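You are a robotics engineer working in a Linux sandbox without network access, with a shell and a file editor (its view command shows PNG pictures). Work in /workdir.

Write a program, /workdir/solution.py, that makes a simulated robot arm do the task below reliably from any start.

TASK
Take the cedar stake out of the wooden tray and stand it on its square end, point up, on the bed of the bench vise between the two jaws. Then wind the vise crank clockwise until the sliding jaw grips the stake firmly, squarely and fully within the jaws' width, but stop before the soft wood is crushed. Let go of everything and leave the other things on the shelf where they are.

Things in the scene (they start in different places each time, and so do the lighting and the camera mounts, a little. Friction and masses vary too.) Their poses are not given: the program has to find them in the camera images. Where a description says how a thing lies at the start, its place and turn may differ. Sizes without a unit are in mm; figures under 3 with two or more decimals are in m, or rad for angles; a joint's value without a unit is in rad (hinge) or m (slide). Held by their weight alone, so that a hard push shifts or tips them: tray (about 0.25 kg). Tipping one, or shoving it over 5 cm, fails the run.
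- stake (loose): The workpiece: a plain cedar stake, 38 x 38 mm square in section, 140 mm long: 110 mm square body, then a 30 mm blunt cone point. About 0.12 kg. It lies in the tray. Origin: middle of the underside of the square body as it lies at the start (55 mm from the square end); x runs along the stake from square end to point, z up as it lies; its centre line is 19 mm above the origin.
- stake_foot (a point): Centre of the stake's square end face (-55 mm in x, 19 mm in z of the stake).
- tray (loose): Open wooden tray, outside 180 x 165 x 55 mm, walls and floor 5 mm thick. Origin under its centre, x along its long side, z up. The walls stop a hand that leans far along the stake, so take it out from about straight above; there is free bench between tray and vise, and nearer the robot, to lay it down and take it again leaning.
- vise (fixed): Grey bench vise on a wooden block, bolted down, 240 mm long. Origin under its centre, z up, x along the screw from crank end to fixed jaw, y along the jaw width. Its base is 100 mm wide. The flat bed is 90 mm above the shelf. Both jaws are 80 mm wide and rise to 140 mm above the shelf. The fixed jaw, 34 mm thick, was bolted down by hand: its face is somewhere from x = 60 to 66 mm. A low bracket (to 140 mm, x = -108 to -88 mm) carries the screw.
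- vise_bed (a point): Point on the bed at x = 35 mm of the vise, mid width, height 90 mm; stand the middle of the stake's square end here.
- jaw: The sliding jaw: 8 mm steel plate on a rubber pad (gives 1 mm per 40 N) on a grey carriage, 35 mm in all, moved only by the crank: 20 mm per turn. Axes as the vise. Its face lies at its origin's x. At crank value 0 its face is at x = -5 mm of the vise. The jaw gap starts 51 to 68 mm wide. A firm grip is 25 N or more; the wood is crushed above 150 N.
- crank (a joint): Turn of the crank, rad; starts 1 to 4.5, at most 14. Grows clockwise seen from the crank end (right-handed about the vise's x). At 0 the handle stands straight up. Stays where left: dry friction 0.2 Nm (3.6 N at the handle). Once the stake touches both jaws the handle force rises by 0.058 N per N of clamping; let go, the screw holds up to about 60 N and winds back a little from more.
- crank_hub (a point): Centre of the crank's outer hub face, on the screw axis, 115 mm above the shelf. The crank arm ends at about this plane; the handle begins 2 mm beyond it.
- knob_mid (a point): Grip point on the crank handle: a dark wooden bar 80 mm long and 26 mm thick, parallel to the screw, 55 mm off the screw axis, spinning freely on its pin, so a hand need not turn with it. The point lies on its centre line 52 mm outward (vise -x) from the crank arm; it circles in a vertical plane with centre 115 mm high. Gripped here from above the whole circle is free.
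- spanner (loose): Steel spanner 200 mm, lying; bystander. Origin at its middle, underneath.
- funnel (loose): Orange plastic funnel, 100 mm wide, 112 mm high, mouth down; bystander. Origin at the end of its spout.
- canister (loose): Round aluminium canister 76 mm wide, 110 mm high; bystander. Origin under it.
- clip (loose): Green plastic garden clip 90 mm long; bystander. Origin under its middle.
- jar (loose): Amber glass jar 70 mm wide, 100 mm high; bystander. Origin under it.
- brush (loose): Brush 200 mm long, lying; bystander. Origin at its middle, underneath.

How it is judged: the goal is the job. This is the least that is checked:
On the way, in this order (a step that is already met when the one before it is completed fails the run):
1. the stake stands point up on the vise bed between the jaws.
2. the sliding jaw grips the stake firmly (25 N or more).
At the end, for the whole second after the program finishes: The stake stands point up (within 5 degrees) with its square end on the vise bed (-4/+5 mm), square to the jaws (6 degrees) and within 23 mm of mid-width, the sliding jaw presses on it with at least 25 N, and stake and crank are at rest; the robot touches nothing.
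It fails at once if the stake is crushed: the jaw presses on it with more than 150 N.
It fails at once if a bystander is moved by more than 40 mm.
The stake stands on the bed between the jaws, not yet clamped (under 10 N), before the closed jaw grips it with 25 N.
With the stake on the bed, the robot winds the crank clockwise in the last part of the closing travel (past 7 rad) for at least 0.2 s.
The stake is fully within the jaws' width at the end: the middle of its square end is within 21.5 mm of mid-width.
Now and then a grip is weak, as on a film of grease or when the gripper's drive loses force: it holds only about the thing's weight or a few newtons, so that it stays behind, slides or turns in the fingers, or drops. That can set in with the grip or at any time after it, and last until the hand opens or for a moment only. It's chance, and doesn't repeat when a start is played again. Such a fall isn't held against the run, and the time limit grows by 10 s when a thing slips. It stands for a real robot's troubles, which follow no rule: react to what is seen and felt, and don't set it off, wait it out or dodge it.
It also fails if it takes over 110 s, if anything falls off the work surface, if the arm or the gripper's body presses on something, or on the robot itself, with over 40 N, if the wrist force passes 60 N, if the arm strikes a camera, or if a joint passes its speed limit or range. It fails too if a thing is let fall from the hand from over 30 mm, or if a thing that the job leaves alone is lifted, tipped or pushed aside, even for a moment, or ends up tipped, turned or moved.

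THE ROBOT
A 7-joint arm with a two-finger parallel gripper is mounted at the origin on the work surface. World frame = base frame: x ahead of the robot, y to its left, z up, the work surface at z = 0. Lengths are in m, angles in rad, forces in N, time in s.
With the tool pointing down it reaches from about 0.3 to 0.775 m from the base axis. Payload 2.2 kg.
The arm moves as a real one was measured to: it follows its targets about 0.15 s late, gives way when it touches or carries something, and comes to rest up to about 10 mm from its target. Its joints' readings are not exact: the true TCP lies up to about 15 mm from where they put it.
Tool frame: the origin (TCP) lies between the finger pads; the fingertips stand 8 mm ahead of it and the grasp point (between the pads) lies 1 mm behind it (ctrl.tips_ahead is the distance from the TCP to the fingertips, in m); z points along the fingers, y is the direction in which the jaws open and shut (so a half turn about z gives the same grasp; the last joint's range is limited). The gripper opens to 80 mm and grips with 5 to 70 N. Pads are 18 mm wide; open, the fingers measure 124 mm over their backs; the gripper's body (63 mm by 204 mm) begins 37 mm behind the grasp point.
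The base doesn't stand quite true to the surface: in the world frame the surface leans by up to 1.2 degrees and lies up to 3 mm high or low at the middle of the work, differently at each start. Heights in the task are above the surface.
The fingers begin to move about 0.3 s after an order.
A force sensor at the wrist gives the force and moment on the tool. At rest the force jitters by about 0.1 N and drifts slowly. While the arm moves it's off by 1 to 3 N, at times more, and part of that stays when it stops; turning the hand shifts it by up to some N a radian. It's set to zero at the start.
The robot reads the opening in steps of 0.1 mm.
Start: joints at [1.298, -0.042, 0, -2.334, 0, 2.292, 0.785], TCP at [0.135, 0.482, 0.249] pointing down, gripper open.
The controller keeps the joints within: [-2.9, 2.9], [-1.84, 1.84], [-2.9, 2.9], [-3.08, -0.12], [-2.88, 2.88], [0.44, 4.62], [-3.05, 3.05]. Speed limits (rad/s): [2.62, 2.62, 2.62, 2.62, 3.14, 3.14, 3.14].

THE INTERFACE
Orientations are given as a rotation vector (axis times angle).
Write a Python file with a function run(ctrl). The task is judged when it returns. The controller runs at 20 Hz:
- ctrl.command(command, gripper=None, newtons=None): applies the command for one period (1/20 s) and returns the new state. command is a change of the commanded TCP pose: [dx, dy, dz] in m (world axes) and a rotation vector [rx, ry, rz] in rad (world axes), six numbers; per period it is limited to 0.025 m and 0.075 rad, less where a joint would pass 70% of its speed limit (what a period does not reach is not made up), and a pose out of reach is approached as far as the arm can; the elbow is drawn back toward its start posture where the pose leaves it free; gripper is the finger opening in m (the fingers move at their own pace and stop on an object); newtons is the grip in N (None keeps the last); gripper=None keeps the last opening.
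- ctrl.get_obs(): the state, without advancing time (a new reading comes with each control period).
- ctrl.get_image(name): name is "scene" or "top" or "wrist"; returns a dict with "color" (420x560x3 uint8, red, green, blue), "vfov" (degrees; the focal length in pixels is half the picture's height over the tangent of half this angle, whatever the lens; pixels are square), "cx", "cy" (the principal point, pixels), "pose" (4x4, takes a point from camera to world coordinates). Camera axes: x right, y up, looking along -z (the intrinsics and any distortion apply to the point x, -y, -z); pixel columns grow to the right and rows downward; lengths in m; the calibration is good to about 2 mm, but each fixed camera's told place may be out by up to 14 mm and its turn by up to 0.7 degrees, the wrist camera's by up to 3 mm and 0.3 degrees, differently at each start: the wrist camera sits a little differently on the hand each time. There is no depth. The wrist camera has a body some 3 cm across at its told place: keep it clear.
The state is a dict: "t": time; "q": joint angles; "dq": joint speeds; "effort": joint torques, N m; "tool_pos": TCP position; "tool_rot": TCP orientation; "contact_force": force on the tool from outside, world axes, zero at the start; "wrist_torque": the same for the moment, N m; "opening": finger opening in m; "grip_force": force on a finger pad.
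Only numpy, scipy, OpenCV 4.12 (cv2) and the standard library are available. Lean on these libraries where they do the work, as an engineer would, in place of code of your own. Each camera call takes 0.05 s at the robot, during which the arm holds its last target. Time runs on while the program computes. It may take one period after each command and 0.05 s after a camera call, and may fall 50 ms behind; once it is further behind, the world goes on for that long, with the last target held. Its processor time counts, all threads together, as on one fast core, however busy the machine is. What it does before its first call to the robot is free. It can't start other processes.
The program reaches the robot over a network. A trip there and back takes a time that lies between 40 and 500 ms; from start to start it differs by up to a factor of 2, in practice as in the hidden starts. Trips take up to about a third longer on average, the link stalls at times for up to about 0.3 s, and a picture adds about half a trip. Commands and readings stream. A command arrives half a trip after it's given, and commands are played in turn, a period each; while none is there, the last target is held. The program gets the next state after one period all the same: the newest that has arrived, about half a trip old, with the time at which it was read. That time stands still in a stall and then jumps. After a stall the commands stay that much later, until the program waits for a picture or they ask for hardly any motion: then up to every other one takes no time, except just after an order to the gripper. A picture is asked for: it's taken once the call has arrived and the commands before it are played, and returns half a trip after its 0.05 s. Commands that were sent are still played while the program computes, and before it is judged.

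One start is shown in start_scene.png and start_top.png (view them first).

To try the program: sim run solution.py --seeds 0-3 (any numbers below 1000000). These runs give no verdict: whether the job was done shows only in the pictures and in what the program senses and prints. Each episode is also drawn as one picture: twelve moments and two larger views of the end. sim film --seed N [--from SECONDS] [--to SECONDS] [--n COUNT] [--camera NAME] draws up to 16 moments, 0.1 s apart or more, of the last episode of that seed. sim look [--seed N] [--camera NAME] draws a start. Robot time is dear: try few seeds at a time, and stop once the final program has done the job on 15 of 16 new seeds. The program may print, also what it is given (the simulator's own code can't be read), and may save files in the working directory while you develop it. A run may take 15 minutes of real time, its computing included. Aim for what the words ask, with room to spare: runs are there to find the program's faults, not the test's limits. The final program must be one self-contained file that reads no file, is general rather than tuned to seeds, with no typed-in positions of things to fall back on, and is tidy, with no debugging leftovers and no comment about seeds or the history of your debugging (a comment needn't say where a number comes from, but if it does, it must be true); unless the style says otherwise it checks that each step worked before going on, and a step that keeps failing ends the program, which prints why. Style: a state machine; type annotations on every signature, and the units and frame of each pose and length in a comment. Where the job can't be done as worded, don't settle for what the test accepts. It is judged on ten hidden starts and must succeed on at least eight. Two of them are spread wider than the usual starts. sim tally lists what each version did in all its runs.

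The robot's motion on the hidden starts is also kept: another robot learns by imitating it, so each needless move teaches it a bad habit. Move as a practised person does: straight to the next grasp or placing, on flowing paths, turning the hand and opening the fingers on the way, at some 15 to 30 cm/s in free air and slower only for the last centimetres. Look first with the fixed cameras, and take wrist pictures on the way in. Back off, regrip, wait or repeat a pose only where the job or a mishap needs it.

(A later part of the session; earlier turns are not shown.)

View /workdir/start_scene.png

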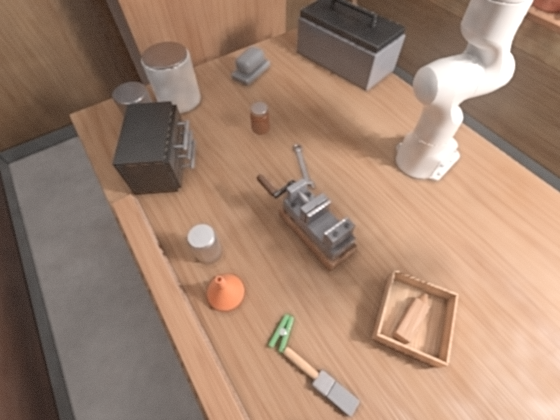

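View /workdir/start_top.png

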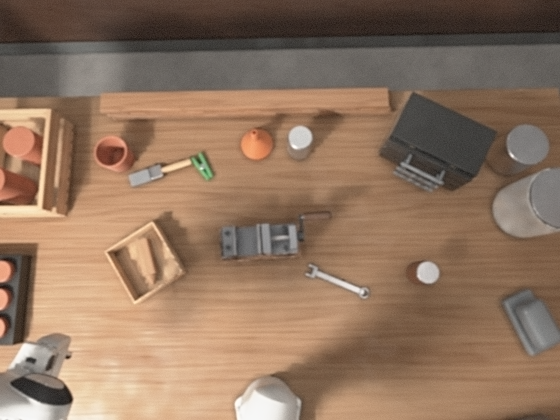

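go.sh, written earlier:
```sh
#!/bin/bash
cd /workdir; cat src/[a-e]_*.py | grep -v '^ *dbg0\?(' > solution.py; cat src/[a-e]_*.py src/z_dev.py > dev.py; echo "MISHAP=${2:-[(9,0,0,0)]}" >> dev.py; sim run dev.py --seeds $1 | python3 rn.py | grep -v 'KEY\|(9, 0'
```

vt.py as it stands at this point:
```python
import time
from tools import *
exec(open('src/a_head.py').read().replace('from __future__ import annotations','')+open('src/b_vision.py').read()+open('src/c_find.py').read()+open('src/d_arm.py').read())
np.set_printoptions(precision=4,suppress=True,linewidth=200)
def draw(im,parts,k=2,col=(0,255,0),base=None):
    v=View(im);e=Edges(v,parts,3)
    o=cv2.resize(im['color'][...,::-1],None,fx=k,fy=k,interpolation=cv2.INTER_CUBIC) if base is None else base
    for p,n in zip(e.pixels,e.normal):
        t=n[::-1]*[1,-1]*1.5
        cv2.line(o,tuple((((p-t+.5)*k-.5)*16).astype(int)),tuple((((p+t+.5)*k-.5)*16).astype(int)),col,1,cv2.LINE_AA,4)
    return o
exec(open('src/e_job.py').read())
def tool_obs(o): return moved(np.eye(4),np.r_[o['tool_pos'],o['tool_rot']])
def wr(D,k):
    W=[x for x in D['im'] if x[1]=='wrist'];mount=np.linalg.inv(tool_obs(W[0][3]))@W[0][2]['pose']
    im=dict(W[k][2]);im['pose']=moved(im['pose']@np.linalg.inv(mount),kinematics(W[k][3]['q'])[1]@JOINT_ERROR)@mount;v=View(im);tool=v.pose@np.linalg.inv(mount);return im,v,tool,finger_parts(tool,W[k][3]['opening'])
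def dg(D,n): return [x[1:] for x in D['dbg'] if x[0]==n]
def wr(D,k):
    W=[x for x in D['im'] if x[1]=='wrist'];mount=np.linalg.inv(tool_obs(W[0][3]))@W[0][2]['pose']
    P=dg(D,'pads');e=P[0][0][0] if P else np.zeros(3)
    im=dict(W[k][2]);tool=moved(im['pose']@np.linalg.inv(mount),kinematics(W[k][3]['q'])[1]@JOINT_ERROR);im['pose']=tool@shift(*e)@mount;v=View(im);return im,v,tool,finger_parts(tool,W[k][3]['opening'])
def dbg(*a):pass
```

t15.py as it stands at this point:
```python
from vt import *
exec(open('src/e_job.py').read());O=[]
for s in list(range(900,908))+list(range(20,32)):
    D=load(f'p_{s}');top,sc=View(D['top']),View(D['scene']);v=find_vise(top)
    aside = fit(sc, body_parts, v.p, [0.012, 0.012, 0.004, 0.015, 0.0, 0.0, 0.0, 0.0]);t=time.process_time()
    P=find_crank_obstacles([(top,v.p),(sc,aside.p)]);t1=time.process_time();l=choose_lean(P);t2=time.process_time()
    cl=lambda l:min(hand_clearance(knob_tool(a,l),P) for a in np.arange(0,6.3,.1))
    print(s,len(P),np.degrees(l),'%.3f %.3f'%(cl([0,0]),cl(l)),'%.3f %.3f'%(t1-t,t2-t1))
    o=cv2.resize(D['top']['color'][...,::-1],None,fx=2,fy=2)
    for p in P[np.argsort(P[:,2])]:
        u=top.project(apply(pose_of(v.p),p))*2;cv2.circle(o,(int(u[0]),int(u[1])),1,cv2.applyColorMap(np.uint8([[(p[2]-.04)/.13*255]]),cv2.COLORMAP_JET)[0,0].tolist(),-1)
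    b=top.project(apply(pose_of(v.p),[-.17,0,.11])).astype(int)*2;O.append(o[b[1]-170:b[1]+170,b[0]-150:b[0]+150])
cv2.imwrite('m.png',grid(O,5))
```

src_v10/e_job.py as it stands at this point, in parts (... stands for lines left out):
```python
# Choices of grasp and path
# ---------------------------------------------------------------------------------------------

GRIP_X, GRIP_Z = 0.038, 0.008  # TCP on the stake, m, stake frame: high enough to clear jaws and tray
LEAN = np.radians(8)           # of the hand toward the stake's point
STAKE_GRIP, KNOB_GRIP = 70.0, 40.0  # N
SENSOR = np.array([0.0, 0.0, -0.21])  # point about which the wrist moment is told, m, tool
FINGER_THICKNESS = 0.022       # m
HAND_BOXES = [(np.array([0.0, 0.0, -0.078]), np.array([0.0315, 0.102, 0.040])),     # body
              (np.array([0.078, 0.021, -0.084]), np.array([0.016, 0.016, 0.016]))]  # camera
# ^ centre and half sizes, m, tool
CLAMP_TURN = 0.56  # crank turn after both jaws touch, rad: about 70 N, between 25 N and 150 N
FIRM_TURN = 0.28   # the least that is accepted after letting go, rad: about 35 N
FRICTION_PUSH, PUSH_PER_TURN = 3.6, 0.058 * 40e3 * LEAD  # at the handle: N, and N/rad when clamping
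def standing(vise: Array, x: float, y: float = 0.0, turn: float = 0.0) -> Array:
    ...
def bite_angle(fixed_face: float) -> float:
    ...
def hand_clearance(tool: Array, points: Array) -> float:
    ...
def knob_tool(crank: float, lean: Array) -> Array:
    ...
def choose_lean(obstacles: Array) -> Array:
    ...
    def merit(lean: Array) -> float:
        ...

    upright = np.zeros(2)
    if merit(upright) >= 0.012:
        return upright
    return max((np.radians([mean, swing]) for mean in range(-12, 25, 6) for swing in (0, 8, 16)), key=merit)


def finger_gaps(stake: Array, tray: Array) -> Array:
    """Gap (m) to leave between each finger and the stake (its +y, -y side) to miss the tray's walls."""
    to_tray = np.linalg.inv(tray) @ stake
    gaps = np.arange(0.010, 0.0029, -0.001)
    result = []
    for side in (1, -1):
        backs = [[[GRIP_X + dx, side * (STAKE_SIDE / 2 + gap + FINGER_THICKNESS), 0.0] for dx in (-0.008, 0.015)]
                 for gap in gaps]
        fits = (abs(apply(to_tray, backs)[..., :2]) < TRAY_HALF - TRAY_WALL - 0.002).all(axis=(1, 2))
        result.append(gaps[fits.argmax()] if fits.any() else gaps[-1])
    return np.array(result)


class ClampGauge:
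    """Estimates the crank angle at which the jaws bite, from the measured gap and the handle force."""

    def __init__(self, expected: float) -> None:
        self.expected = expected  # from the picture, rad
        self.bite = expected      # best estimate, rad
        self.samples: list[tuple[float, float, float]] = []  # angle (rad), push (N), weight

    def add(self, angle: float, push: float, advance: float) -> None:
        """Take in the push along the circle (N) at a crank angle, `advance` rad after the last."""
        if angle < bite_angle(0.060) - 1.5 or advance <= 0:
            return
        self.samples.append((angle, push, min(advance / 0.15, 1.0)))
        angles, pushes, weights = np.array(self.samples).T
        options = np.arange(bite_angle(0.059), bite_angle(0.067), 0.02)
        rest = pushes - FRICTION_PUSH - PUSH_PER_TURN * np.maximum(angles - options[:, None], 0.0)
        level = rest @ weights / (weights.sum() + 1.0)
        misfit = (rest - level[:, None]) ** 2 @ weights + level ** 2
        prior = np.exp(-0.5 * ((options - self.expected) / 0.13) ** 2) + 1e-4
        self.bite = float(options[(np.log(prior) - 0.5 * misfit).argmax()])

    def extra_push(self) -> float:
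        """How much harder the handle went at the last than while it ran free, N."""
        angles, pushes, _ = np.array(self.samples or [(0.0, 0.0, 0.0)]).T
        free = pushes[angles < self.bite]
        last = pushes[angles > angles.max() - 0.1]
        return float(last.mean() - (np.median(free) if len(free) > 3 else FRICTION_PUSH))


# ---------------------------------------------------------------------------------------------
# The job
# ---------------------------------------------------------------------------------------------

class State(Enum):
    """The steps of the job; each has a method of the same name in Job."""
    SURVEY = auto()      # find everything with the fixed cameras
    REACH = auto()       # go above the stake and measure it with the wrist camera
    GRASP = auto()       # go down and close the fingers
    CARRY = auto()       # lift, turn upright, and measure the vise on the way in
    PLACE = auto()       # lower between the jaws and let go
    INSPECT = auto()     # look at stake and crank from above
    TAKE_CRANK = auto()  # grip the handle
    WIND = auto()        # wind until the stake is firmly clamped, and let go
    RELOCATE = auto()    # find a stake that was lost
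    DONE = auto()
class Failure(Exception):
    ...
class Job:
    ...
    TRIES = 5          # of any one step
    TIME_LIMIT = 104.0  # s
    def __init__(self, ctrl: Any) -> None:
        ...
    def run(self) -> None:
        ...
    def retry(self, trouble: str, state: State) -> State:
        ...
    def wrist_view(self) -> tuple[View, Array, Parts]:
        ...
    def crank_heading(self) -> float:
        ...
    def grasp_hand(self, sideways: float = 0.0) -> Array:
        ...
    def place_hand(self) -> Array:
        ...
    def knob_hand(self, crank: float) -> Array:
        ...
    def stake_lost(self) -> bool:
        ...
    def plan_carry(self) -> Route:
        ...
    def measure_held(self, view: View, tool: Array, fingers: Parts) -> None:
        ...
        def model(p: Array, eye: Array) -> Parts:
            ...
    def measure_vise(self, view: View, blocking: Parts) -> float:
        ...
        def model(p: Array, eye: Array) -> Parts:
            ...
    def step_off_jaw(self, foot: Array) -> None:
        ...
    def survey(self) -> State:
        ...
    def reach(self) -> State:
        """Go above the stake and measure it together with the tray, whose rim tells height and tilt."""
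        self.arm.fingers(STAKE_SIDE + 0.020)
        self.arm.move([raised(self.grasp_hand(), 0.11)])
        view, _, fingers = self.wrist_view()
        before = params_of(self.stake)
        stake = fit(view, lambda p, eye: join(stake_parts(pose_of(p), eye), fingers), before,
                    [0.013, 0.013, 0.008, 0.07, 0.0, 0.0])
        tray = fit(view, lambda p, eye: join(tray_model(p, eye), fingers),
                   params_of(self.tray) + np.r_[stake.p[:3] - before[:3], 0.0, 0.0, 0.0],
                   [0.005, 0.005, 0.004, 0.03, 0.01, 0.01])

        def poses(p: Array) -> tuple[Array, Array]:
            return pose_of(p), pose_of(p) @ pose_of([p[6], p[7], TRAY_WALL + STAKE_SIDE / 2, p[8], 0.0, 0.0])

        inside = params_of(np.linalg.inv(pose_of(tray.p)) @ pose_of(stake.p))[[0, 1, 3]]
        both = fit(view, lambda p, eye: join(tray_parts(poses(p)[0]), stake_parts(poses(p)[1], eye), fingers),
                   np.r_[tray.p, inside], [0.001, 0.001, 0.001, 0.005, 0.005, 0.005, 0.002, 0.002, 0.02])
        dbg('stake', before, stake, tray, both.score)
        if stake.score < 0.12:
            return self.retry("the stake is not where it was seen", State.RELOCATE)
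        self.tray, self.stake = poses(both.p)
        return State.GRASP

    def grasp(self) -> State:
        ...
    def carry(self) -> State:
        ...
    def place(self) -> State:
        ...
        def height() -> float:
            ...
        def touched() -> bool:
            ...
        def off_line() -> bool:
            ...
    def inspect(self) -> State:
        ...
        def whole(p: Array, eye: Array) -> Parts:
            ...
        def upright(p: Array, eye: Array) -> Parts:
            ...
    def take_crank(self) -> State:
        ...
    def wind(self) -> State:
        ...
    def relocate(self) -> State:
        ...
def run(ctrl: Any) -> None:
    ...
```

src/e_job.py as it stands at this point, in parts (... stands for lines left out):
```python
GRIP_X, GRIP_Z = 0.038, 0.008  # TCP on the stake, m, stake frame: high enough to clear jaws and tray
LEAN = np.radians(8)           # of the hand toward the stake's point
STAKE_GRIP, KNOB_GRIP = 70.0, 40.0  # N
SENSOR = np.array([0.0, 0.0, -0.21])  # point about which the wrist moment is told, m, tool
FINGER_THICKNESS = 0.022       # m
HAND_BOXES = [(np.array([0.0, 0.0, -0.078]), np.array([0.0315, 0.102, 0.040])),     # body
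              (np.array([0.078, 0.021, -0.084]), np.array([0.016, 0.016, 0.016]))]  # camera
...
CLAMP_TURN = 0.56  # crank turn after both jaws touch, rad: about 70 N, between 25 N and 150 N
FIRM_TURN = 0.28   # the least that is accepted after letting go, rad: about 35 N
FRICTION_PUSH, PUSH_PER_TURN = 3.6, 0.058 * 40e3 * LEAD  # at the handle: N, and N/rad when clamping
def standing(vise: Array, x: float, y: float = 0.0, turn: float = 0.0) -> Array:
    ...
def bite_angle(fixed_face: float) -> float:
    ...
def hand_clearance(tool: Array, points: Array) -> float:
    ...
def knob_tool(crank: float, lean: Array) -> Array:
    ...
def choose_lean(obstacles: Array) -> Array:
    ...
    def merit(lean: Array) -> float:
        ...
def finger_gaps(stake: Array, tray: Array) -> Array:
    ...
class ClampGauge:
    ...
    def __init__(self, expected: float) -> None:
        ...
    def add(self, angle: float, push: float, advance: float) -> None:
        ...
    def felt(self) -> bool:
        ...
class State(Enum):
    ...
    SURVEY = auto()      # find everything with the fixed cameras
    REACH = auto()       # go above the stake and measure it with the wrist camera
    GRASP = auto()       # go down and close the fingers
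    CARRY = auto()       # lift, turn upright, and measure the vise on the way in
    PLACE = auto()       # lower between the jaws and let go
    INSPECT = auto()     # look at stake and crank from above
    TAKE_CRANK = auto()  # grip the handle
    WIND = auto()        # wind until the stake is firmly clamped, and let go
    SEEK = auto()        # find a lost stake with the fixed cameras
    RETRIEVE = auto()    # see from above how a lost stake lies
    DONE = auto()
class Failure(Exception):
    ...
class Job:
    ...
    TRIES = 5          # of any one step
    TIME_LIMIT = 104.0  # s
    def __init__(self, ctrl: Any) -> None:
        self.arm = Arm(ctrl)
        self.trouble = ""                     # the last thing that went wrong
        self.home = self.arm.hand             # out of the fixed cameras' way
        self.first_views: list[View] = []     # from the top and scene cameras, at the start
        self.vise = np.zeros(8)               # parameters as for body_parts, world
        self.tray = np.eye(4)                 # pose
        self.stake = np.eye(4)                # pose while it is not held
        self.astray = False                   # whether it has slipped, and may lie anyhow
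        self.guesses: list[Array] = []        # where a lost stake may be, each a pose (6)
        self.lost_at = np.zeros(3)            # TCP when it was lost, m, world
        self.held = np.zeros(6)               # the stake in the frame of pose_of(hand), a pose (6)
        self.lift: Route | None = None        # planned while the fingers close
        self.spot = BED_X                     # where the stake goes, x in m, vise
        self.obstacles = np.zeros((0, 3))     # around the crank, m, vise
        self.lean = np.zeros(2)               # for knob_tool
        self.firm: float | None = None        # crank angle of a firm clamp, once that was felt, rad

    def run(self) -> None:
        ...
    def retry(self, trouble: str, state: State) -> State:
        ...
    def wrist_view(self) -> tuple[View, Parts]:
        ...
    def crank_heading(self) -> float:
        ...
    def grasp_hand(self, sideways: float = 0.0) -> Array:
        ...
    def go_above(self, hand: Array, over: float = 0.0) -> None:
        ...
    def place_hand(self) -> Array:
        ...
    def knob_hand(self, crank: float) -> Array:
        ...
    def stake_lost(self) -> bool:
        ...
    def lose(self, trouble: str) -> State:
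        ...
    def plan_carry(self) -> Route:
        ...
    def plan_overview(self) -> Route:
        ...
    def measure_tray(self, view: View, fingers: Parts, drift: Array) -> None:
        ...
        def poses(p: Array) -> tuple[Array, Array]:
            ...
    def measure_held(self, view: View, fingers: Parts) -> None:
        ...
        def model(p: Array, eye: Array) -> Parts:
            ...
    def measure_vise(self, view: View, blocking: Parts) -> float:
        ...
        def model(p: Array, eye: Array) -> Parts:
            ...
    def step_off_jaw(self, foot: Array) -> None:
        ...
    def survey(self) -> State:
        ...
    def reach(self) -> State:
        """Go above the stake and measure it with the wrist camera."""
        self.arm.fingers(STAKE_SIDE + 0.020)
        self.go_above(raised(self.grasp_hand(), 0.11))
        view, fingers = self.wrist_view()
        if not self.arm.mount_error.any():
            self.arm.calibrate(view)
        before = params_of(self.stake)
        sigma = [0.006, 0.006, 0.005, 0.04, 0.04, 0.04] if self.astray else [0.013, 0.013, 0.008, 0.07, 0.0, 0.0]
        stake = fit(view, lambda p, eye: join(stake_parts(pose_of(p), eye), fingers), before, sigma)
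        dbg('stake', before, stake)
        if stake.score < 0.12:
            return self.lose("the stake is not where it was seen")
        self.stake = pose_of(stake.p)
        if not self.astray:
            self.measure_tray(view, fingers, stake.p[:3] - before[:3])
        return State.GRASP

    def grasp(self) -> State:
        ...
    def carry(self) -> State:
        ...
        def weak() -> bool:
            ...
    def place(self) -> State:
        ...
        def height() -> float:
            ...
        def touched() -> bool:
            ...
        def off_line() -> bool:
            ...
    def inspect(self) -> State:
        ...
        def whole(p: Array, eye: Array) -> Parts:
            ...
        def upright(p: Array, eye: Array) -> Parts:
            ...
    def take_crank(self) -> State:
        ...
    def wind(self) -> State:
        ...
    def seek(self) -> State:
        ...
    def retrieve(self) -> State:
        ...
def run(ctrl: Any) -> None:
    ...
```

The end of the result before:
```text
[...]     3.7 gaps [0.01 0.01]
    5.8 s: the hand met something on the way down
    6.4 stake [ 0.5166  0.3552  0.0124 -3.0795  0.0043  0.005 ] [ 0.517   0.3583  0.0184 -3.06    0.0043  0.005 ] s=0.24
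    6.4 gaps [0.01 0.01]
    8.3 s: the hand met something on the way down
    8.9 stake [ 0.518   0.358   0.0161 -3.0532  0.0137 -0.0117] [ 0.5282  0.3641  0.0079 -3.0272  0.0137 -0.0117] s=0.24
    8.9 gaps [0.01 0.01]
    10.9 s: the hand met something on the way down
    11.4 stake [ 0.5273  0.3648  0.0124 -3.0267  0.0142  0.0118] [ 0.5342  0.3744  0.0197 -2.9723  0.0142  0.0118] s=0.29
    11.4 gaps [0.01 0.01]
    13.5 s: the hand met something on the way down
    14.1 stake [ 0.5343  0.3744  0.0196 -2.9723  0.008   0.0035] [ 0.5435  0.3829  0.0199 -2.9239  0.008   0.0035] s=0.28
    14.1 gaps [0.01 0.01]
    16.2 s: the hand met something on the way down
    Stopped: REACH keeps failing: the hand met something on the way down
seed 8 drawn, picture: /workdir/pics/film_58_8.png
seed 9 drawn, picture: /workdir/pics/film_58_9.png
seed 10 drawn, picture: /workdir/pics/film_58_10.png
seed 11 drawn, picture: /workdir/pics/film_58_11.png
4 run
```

```bash
cd /workdir && cat > t25.py <<'E'
from vt import *
O=[]
D=load('r_11')
for k in (1,2):
    im,v,tool,fp=wr(D,k);a,(b,_)=dg(D,'stake')[k-1]
    o=draw(im,stake_parts(pose_of(a),v.eye),2,(255,0,0));O.append(draw(im,stake_parts(pose_of(b),v.eye),2,base=o))
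    if k==1:hue=cv2.resize(cv2.applyColorMap(np.uint8(np.clip((v.channels[...,3]-.35)/.35,0,1)*255),2),None,fx=2,fy=2)
O.append(hue)
D=load('r_10');a,b,*_=dg(D,'inspect')[0];im,v,tool,fp=wr(D,3);O.append(draw(im,join(vise_parts(a[0],v.eye),stake_parts(standing(a[0],*b[0]),v.eye),fp),2))
cv2.imwrite('m.png',grid(O,2))
E
python3 t25.py
```

View /workdir/m.png

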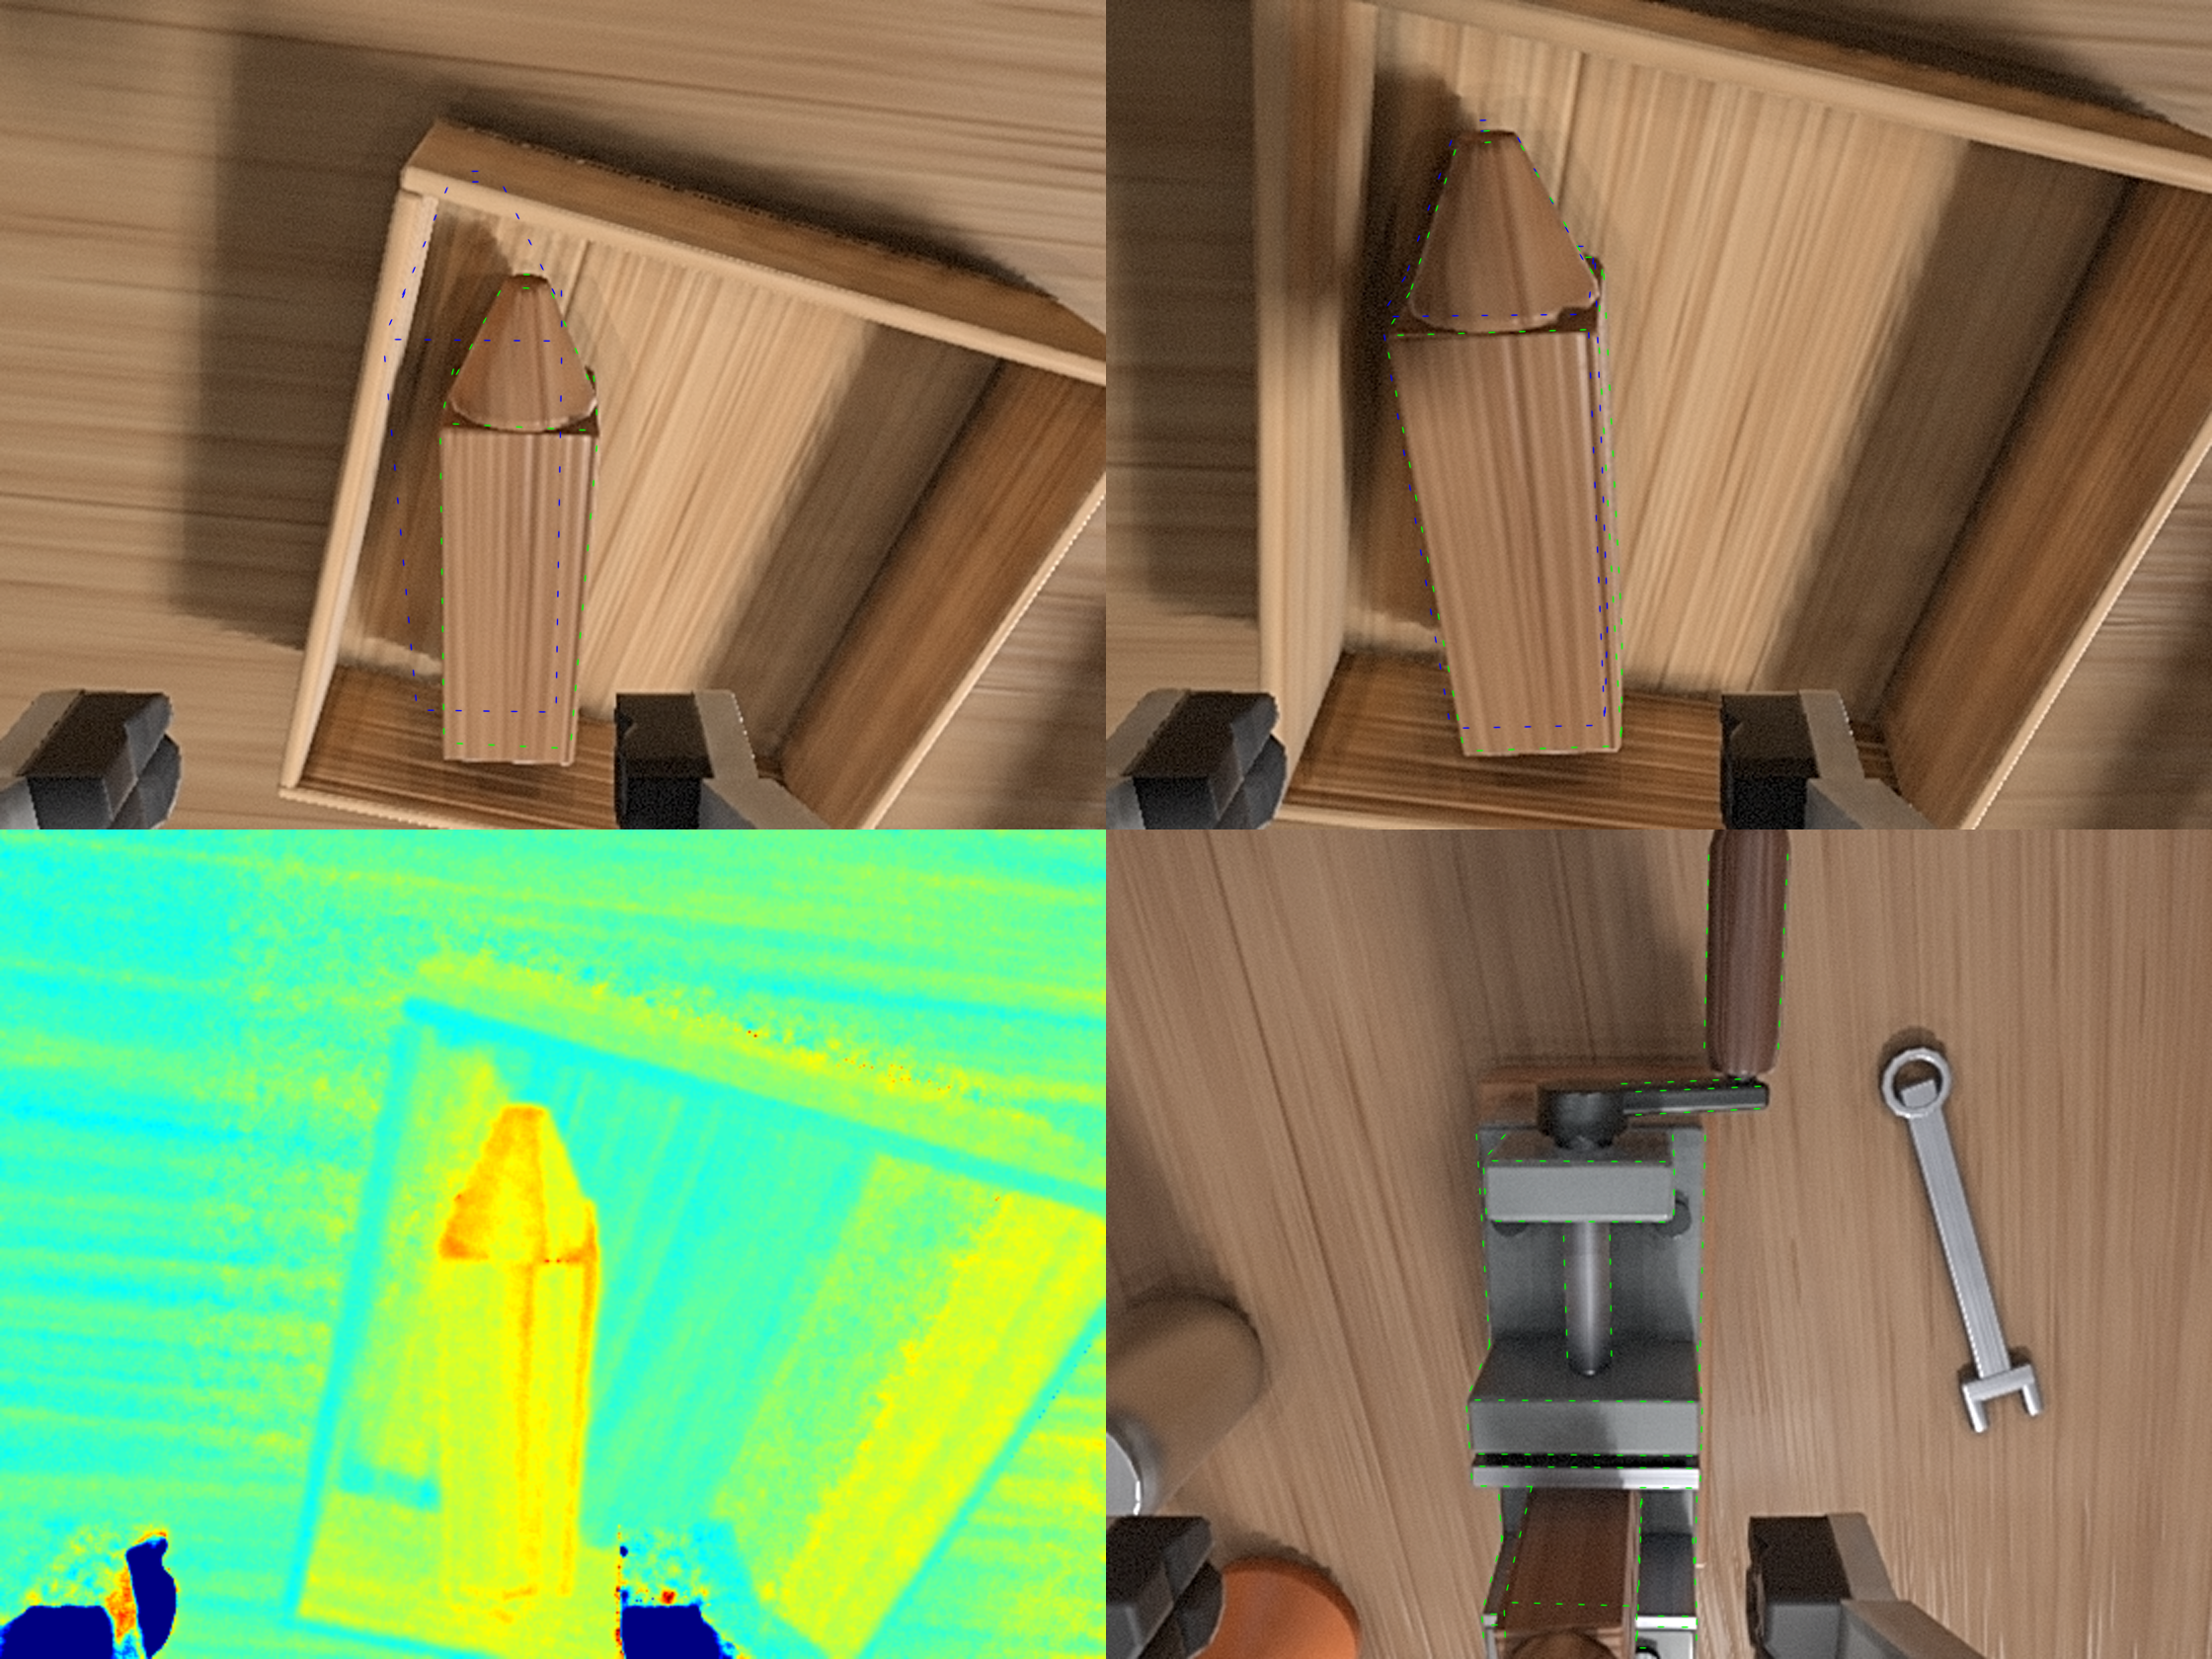

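```bash
cd /workdir && ls data | tr '\n' ' '; cat > t26.py <<'E'
from vt import *
def gaps(S,T):
    M=np.linalg.inv(T)@S;o=[]
    for x in (0.0,.038):
      for side in (1,-1):
        g=np.arange(0,.2,.001);P=apply(M,[[[x+dx,side*(.019+a),0] for dx in(-.009,.012)] for a in g]);o.append(int(1e3*g[(abs(P[...,:2])>TRAY_HALF-TRAY_WALL).any(axis=(1,2)).argmax()]))
    return o,params_of(M)[[0,1,3]].round(3)
for s in list(range(12))+[22,24,25]:
    D=load(f'r_{s}');im,v,tool,fp=wr(D,1);top,sc=View(D['im'][1][2]),View(D['im'][2][2]);T=find_tray(top).p
    a,(b,_),*_=dg(D,'stake')[0];m=lambda p,e:join(tray_model(p,e),fp);t=time.time()
    R=[fit(v,m,T+np.r_[d,0,0,0],sg) for d,sg in (((b-a)[:3],[.005,.005,.004,.03,.01,.01]),(np.zeros(3),[.011,.011,.005,.03,0,0]))]
    print(s,((b-a)[:3]*1e3).round(),*[(((r.p-T)[:3]*1e3).round().tolist(),round(r.score,2)) for r in R],gaps(pose_of(b),pose_of(max(R,key=lambda r:r.score).p)),round(time.time()-t,2))
E
python3 t26.py
```

```text
e_24.pkl k.pkl p_20.pkl p_21.pkl p_22.pkl p_23.pkl p_24.pkl p_25.pkl p_26.pkl p_27.pkl p_28.pkl p_29.pkl p_30.pkl p_31.pkl p_900.pkl p_901.pkl p_902.pkl p_903.pkl p_904.pkl p_905.pkl p_906.pkl p_907.pkl r_0.pkl r_1.pkl r_10.pkl r_11.pkl r_2.pkl r_22.pkl r_23.pkl r_24.pkl r_25.pkl r_3.pkl r_4.pkl r_5.pkl r_6.pkl r_7.pkl r_8.pkl r_9.pkl 0 [-10.  -4.  13.] ([-10.0, -3.0, 12.0], 0.36) ([-5.0, -9.0, -4.0], 0.21) ([50, 67, 53, 64], array([-0.015,  0.009, -0.084])) 0.03
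1 [10. -9.  4.] ([14.0, -10.0, 3.0], 0.32) ([16.0, -10.0, 3.0], 0.26) ([68, 49, 68, 50], array([ 0.014,  0.01 , -3.135])) 0.03
2 [-14. -10.   7.] ([-13.0, -4.0, 7.0], 0.34) ([-14.0, -5.0, 7.0], 0.31) ([69, 74, 45, 80], array([ 0.019,  0.003, -2.392])) 0.03
3 [6. 9. 3.] ([8.0, 11.0, 3.0], 0.33) ([7.0, 12.0, 1.0], 0.26) ([45, 72, 39, 77], array([ 0.021, -0.013, -3.003])) 0.03
4 [ 8. -5.  2.] ([7.0, 3.0, 2.0], 0.3) ([8.0, 4.0, 1.0], 0.29) ([99, 67, 60, 41], array([-0.007,  0.013, -2.32 ])) 0.02
5 [ 1. -1.  8.] ([3.0, 4.0, 3.0], 0.29) ([1.0, -1.0, -11.0], 0.26) ([67, 50, 69, 48], array([-0.012, -0.009, -0.05 ])) 0.02
6 [-1.  7.  9.] ([0.0, 7.0, 9.0], 0.36) ([1.0, 7.0, 9.0], 0.33) ([65, 77, 47, 79], array([ 0.02 ,  0.004, -2.349])) 0.03
7 [8. 0. 9.] ([6.0, 4.0, 10.0], 0.33) ([1.0, 5.0, 10.0], 0.35) ([51, 67, 51, 67], array([ 0.016, -0.008, -3.133])) 0.03
8 [ 4. 11.  1.] ([5.0, 11.0, 2.0], 0.29) ([1.0, 6.0, 2.0], 0.31) ([54, 64, 55, 62], array([-0.021,  0.005, -0.041])) 0.02
9 [-6. -5. -1.] ([-8.0, -6.0, -5.0], 0.28) ([-6.0, -4.0, -0.0], 0.33) ([60, 57, 62, 54], array([0.02 , 0.001, 3.066])) 0.03
10 [ 0. -8.  5.] ([2.0, 1.0, 6.0], 0.34) ([2.0, 0.0, 0.0], 0.28) ([74, 78, 59, 59], array([-0.007, -0.01 ,  0.895])) 0.02
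11 [ 27.  10. -13.] ([26.0, 13.0, -12.0], 0.32) ([13.0, 9.0, -4.0], 0.21) ([17, 100, 8, 109], array([-0.02,  0.04,  0.23])) 0.02
22 [14. -2.  1.] ([4.0, 2.0, 2.0], 0.3) ([-1.0, 5.0, -2.0], 0.34) ([73, 97, 39, 55], array([ 0.009,  0.008, -0.844])) 0.02
24 [ 21. -16.   9.] ([20.0, -12.0, 11.0], 0.29) ([15.0, -10.0, 6.0], 0.27) ([59, 59, 49, 69], array([-0.013, -0.001,  0.262])) 0.02
25 [26. 13.  5.] ([23.0, 9.0, 5.0], 0.31) ([6.0, 9.0, -9.0], 0.22) ([65, 52, 63, 54], array([ 0.017,  0.007, -3.073])) 0.02
```

```bash
cd /workdir && time sim look --seed 100 --camera top; ls -t pics | head -3; python3 -c "
import cv2,glob,os;f=max(glob.glob('pics/*'),key=os.path.getmtime);print(cv2.imread(f).shape)"
```

```text
picture: /workdir/pics/look_10.png
look_10.png
film_58_11.png
film_58_10.png
(420, 560, 3)

real	0m1.953s
user	0m0.035s
sys	0m0.000s
```

```bash
cd /workdir && mkdir -p looks && for s in $(seq 12 19) $(seq 100 163); do f=$(sim look --seed $s --camera top | awk '{print $2}'); mv $f looks/$s.png; done; cat > t27.py <<'E'
from vt import *
import glob
im=dict(load('r_0')['im'][1][2]);O=[]
for s in list(range(12,20))+list(range(100,164)):
    im['color']=cv2.imread(f'looks/{s}.png')[...,::-1].copy();v=View(im);T=pose_of(find_tray(v).p)
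    X,Y=np.meshgrid(np.arange(-.11,.11,.001),np.arange(.1,-.1,-.001));uv=v.project(apply(T,np.dstack([X,Y,0*X+.045]))).astype('f4')
    c=cv2.remap(im['color'][...,::-1],uv,None,cv2.INTER_CUBIC);cv2.putText(c,str(s),(2,12),0,.45,(0,0,255));O.append(c)
cv2.imwrite('m.png',grid(O,9))
E
python3 t27.py
```

View /workdir/m.png

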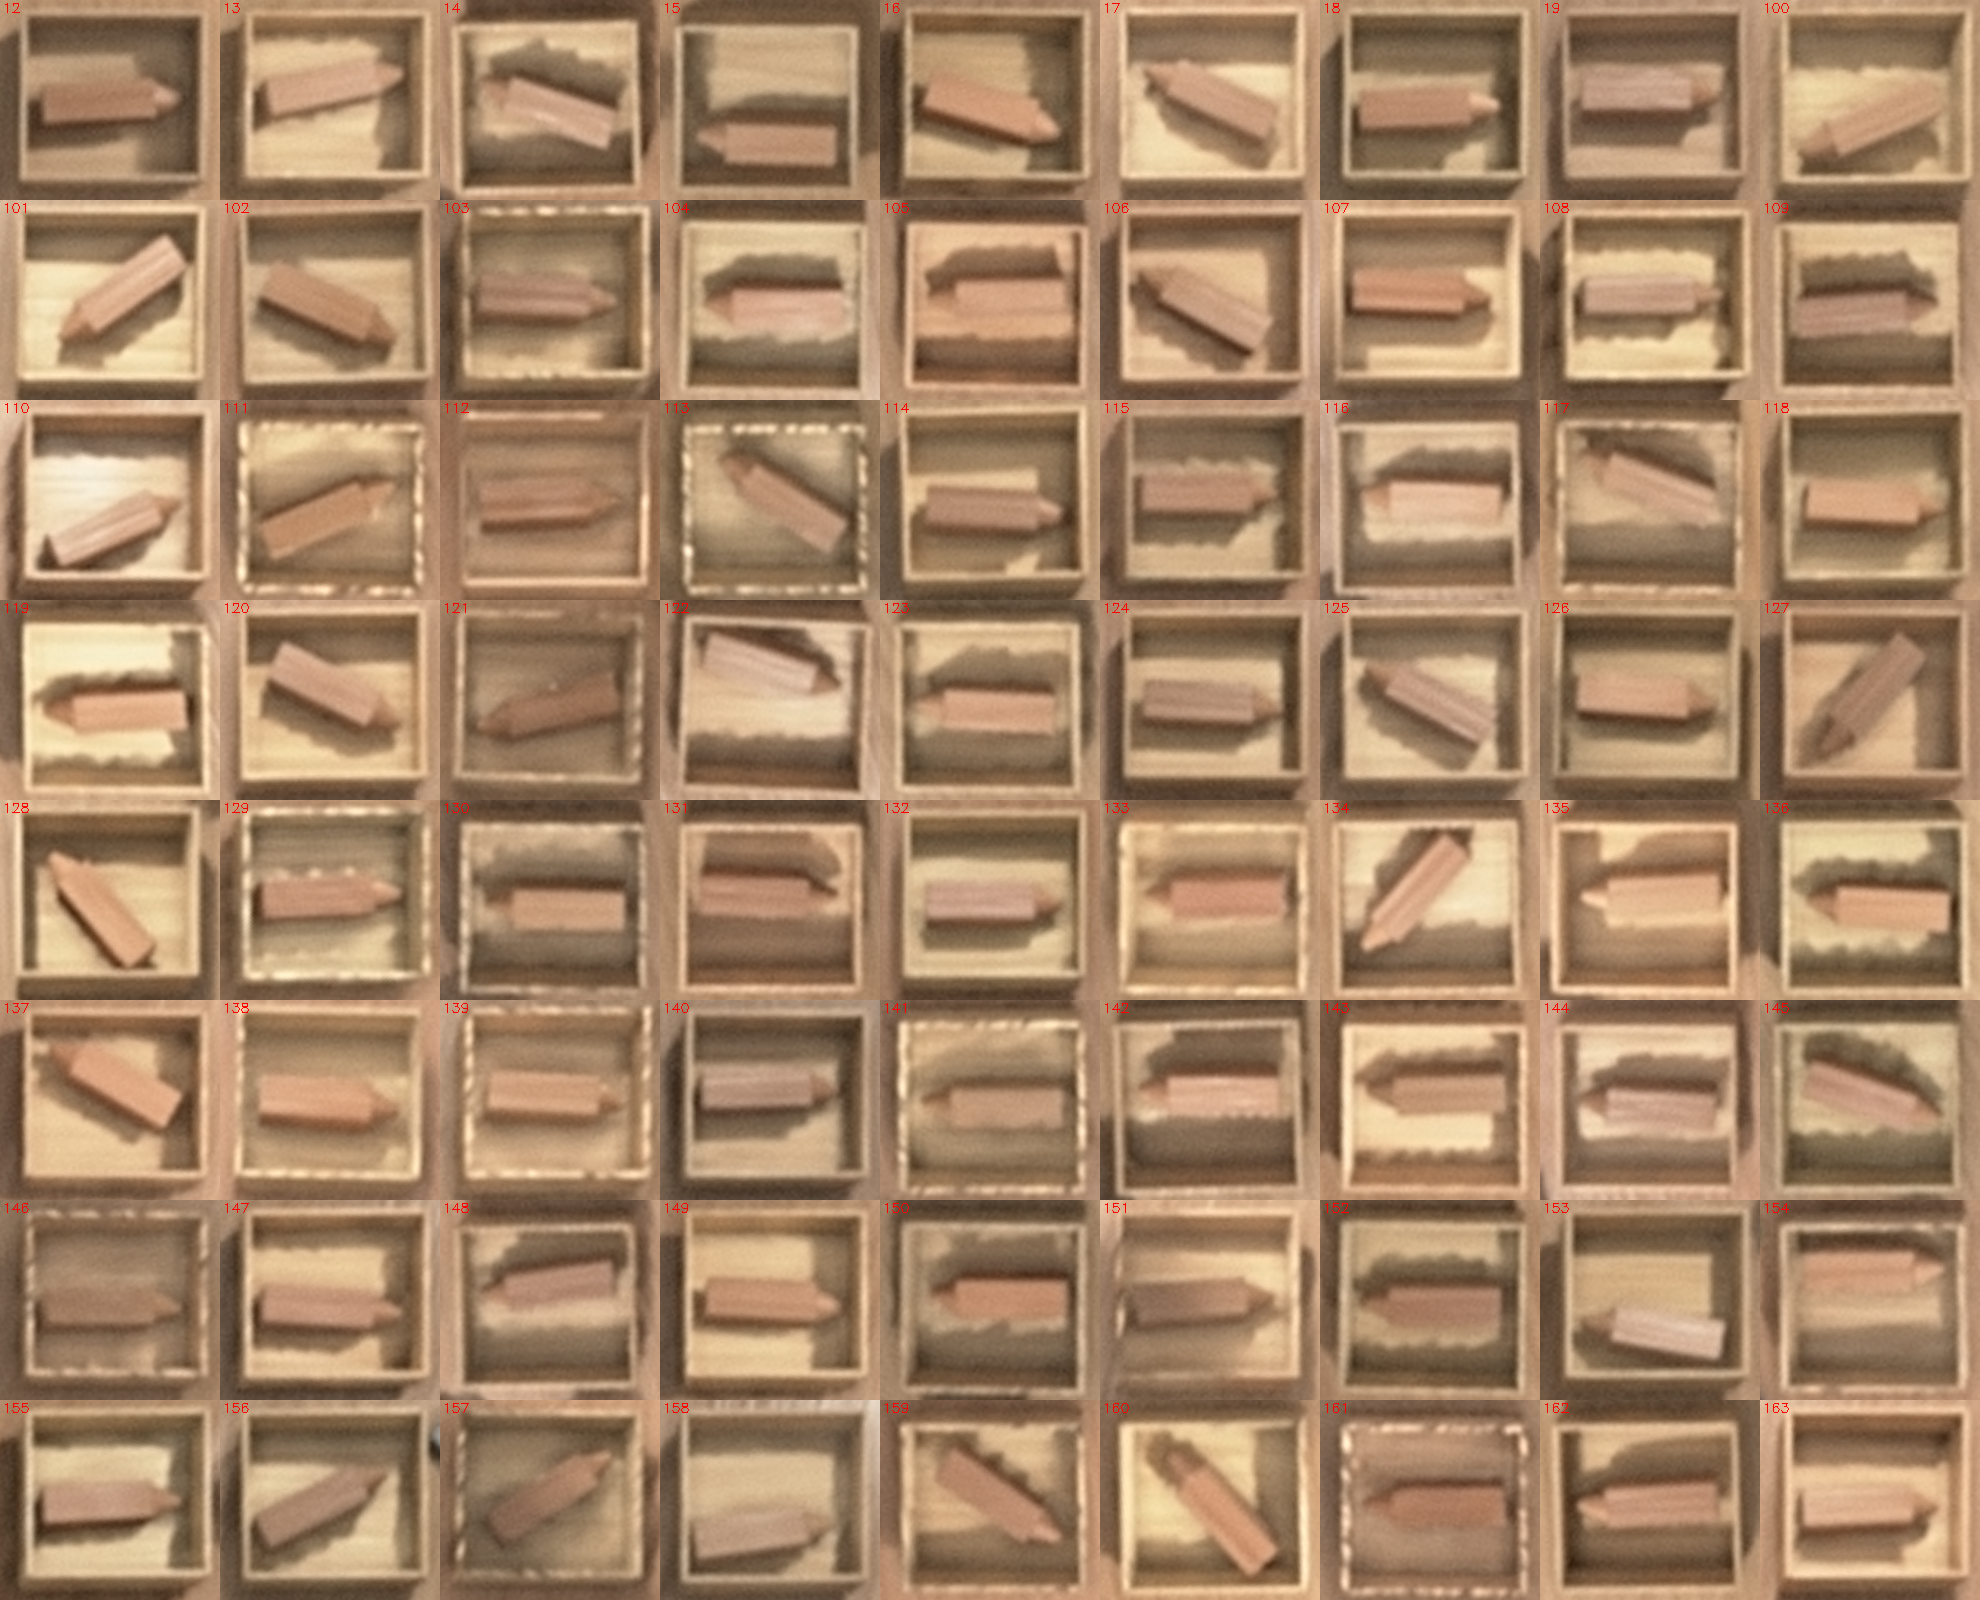

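```bash
cd /workdir && cat > ed.py <<'E'
def sub(fn,a,b,n=1):
    s=open(fn).read();assert s.count(a)>=1,(fn,a);open(fn,'w').write(s.replace(a,b) if n==0 else s.replace(a,b,n))
def between(fn,a,b,new):
    s=open(fn).read();i=s.index(a);j=s.index(b,i);open(fn,'w').write(s[:i]+new+s[j:])
A,B,C,Dd,F='src/a_head.py','src/b_vision.py','src/c_find.py','src/d_arm.py','src/e_job.py'
E
python3 - <<'E'
from ed import *
between(F,'def finger_gaps','class ClampGauge','''def finger_gaps(stake: Array, tray: Array) -> Array:
    """Gap (m) between each finger and the stake (+y, -y side) that misses the tray's walls; 0 if none."""
    to_tray = np.linalg.inv(tray) @ stake

    def fits(side: int, gap: float) -> bool:
        face = STAKE_SIDE / 2 + gap
        finger = apply(to_tray, box(GRIP_X - 0.008, GRIP_X + 0.015, face, face + FINGER_THICKNESS, 0, 0) * [1, side, 1])
        beyond = (abs(finger[:, :2]) - TRAY_HALF).max(axis=1)
        return beyond.max() < -TRAY_WALL - 0.002 or beyond.min() > 0.002 or finger[:, 2].min() > TRAY_HEIGHT

    return np.array([max((gap for gap in np.linspace(0.003, 0.010, 8) if fits(side, gap)), default=0.0)
                     for side in (1, -1)])


''')
sub(F,'''    GRASP = auto() ''','''    DRAG = auto()        # draw the stake away from a wall that leaves no room for a finger
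    GRASP = auto() ''')
sub(F,'''        return State.GRASP

''','''        return State.GRASP if finger_gaps(self.stake, self.tray).all() else State.DRAG

    def drag(self) -> State:
        """Press the closed fingertips lightly on the stake and draw it away from the tray's wall."""
        arm = self.arm
        hand = params_of(self.stake @ shift(0.012, 0.0, STAKE_SIDE / 2 + FINGERTIPS), arm.hand[3])
        inward = self.tray[:2, 3] - hand[:2]
        inside = (abs(inward @ self.tray[:2, :2]) < TRAY_HALF).all()
        pull = np.r_[inward * (1 if inside else -1) * min(0.035 / np.linalg.norm(inward), 1.0), 0.0, 0.0, 0.0, 0.0]
        arm.fingers(0.0, 20.0)
        calm = arm.force(8)

        def touched() -> bool:
            arm.free = arm.tool[2, 3] > hand[2] + 0.008
            return (arm.force(2) - calm)[2] > (8.0 if arm.free else 2.5)

        if arm.move([raised(hand, 0.02), raised(hand, 0.006), raised(hand, -0.007)], [0.2, 0.06, 0.03], touched):
            arm.wait(touched, arm.lag + 0.2)
        pressed = np.r_[hand[:2], arm.tool[2, 3] - 0.006, hand[3:]]
        dbg('press', arm.tool[2, 3] - hand[2], arm.force(2) - calm)
        if abs(arm.tool[2, 3] - hand[2]) < 0.012:
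            arm.move([pressed + pull / 10, pressed + pull], [0.07, 0.07])
        arm.move([raised(arm.hand, 0.03)])
        arm.free = True
        self.stake[:3, 3] += 0.7 * pull[:3]
        self.trouble = "the stake stays too near a wall"
        return State.REACH

''')
sub(F,'FINGER_THICKNESS = 0.022       # m','FINGER_THICKNESS, FINGERTIPS = 0.022, 0.008  # m; the tips are that far ahead of the TCP')
sub(F,'self.measure_tray(view, fingers, stake.p[:3] - before[:3])','self.measure_tray(view, fingers, (stake.p[:3] - before[:3]) * first)')
sub(F,'''        if not self.arm.mount_error.any():
''','''        first, self.close_up = not self.close_up, True
        if first:
''')
sub(F,'''        self.astray = False ''','''        self.close_up = False                 # whether the wrist camera has seen the tray yet
        self.astray = False ''')
E
./go.sh 11,15
```

```text
seed 11: ran (32.54 s, 0.78 s of it while the program computed)
  peaks (forces smoothed over 0.04 s; joint_speed as a share of its limit): {'wrist_N': 13.3, 'joint_speed': 0.57}
  printed:
    3.7 pads [ 0.0015 -0.0009  0.0002] s=0.33
    3.7 stake [ 0.4896  0.3455  0.024  -3.0369  0.      0.    ] [ 0.5167  0.3552  0.0115 -3.0788  0.      0.    ] s=0.32
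    5.0 press 0.0088 [-9.253  -5.7601 24.8534]
    7.4 stake [ 0.516   0.3797  0.0124 -3.0795  0.0043  0.005 ] [ 0.5145  0.3868  0.0127 -3.0897  0.0043  0.005 ] s=0.28
    7.4 gaps [0.01 0.01]
    8.7 carry 7.5028 [ 1.5707  0.5531 -1.1322 -2.0556 -0.4877  1.8484  2.9375]
    9.4 gripped [ 0.0013  0.001   0.0013  0.0019 -0.0044 -0.0004] [0.1316 0.1392 0.2177]
    14.6 q [ 1.4234  0.462  -0.9757 -2.0123 -0.5496  1.7821  3.0113] 0.0376 69.8971
    14.6 held [-0.0349  0.     -0.0144  0.     -0.1441  0.    ] [-0.0352 -0.0003 -0.011   0.0003 -0.1458  0.0007] s=0.39
    14.6 vise [0.4272 0.0043 0.     1.6307 0.     0.     1.2    0.063 ] [ 0.4444  0.0019 -0.0017  1.6146  0.0089 -0.0099  1.3064  0.063 ] s=0.33
    17.6 placed 0.035 -0.0013 [-0.317   0.0065  4.0063] [-0.0004 -0.0015 -0.0014 -0.0126 -0.0058  0.004 ] [ 1.0366  0.0609 -0.1317]
    20.6 inspect [ 0.443   0.003  -0.0021  1.62    0.0043 -0.0088  1.3007  0.063 ] s=0.33 [0.0368 0.0009 0.0109] s=0.44 1.0 None
    23.1 knob [0. 0.] [-1.024  -0.7211 -1.3274]
    28.7 felt 3.6321 0.4902
    28.7 wound 9.9583 10.2761 9.4252 9.4681 [0.0037 0.0014 0.0033] [-0.0029  0.1146]
    31.1 inspect [ 0.4428  0.0027 -0.0037  1.6186  0.0045 -0.0072  9.9722  0.063 ] s=0.33 [ 0.0457 -0.0001 -0.0057] s=0.83 1.0 9.7481
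    Done: the stake stands clamped in the vise.
seed 15: ran (29.84 s, 0.77 s of it while the program computed)
  peaks (forces smoothed over 0.04 s; joint_speed as a share of its limit): {'wrist_N': 17.29, 'joint_speed': 0.43}
  printed:
    3.6 pads [0.     0.0021 0.0004] s=0.30
    3.6 stake [ 0.4584  0.5032  0.024  -0.2094  0.      0.    ] [ 0.4652  0.4994  0.0337 -0.1912  0.      0.    ] s=0.44
    5.2 press -0.0006 [-1.6162 -0.6172  2.7116]
    7.9 stake [ 0.4629  0.4752  0.034  -0.1903  0.0038  0.0161] [ 0.4672  0.4718  0.0319 -0.213   0.0038  0.0161] s=0.37
    7.9 gaps [0.01 0.01]
    9.3 carry 3.5216 [ 0.8533  0.657  -0.6428 -1.6283 -0.7106  1.9167  2.8194]
    10.0 gripped [ 0.0011  0.0015  0.0023  0.0021  0.0047 -0.001 ] [ 0.0242 -0.1832  0.3216]
    13.0 q [ 0.8217  0.614  -0.593  -1.6512 -0.732   1.9367  2.8319] 0.0376 69.8759
    13.0 held [-0.0368 -0.     -0.0158  0.     -0.1446 -0.    ] [-0.0363  0.0004 -0.0162  0.0003 -0.1435 -0.0001] s=0.20
    13.0 vise [ 0.6132 -0.0588  0.      1.5623  0.      0.      3.96    0.063 ] [ 0.6139 -0.0632  0.0022  1.5523 -0.0064 -0.0093  3.9091  0.0635] s=0.36
    15.8 placed 0.0354 0.0009 [-0.6337  1.367   2.5519] [-0.0013 -0.0002  0.0007 -0.0128 -0.0046 -0.0042] [ 1.0347  0.0041 -0.1993]
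    18.6 inspect [ 0.6128 -0.0629  0.0026  1.5515 -0.0132 -0.0069  3.9179  0.0635] s=0.31 [ 0.0365  0.0013 -0.0151] s=0.72 0.9994 None
    21.3 knob [0. 0.] [ 0.8182 -0.4162  0.3938]
    25.9 felt 3.182 0.4828
    25.9 wound 10.0909 10.3812 9.5712 9.6081 [0.0025 0.0056 0.0059] [-0.0011  0.1165]
    28.4 inspect [ 0.6129 -0.0628  0.0013  1.5494 -0.0211 -0.0082 10.0997  0.0635] s=0.33 [ 0.0486  0.0012 -0.0086] s=0.71 0.9985 9.8881
    Done: the stake stands clamped in the vise.
seed 11 drawn, picture: /workdir/pics/film_60_11.png
seed 15 drawn, picture: /workdir/pics/film_60_15.png
2 run
```

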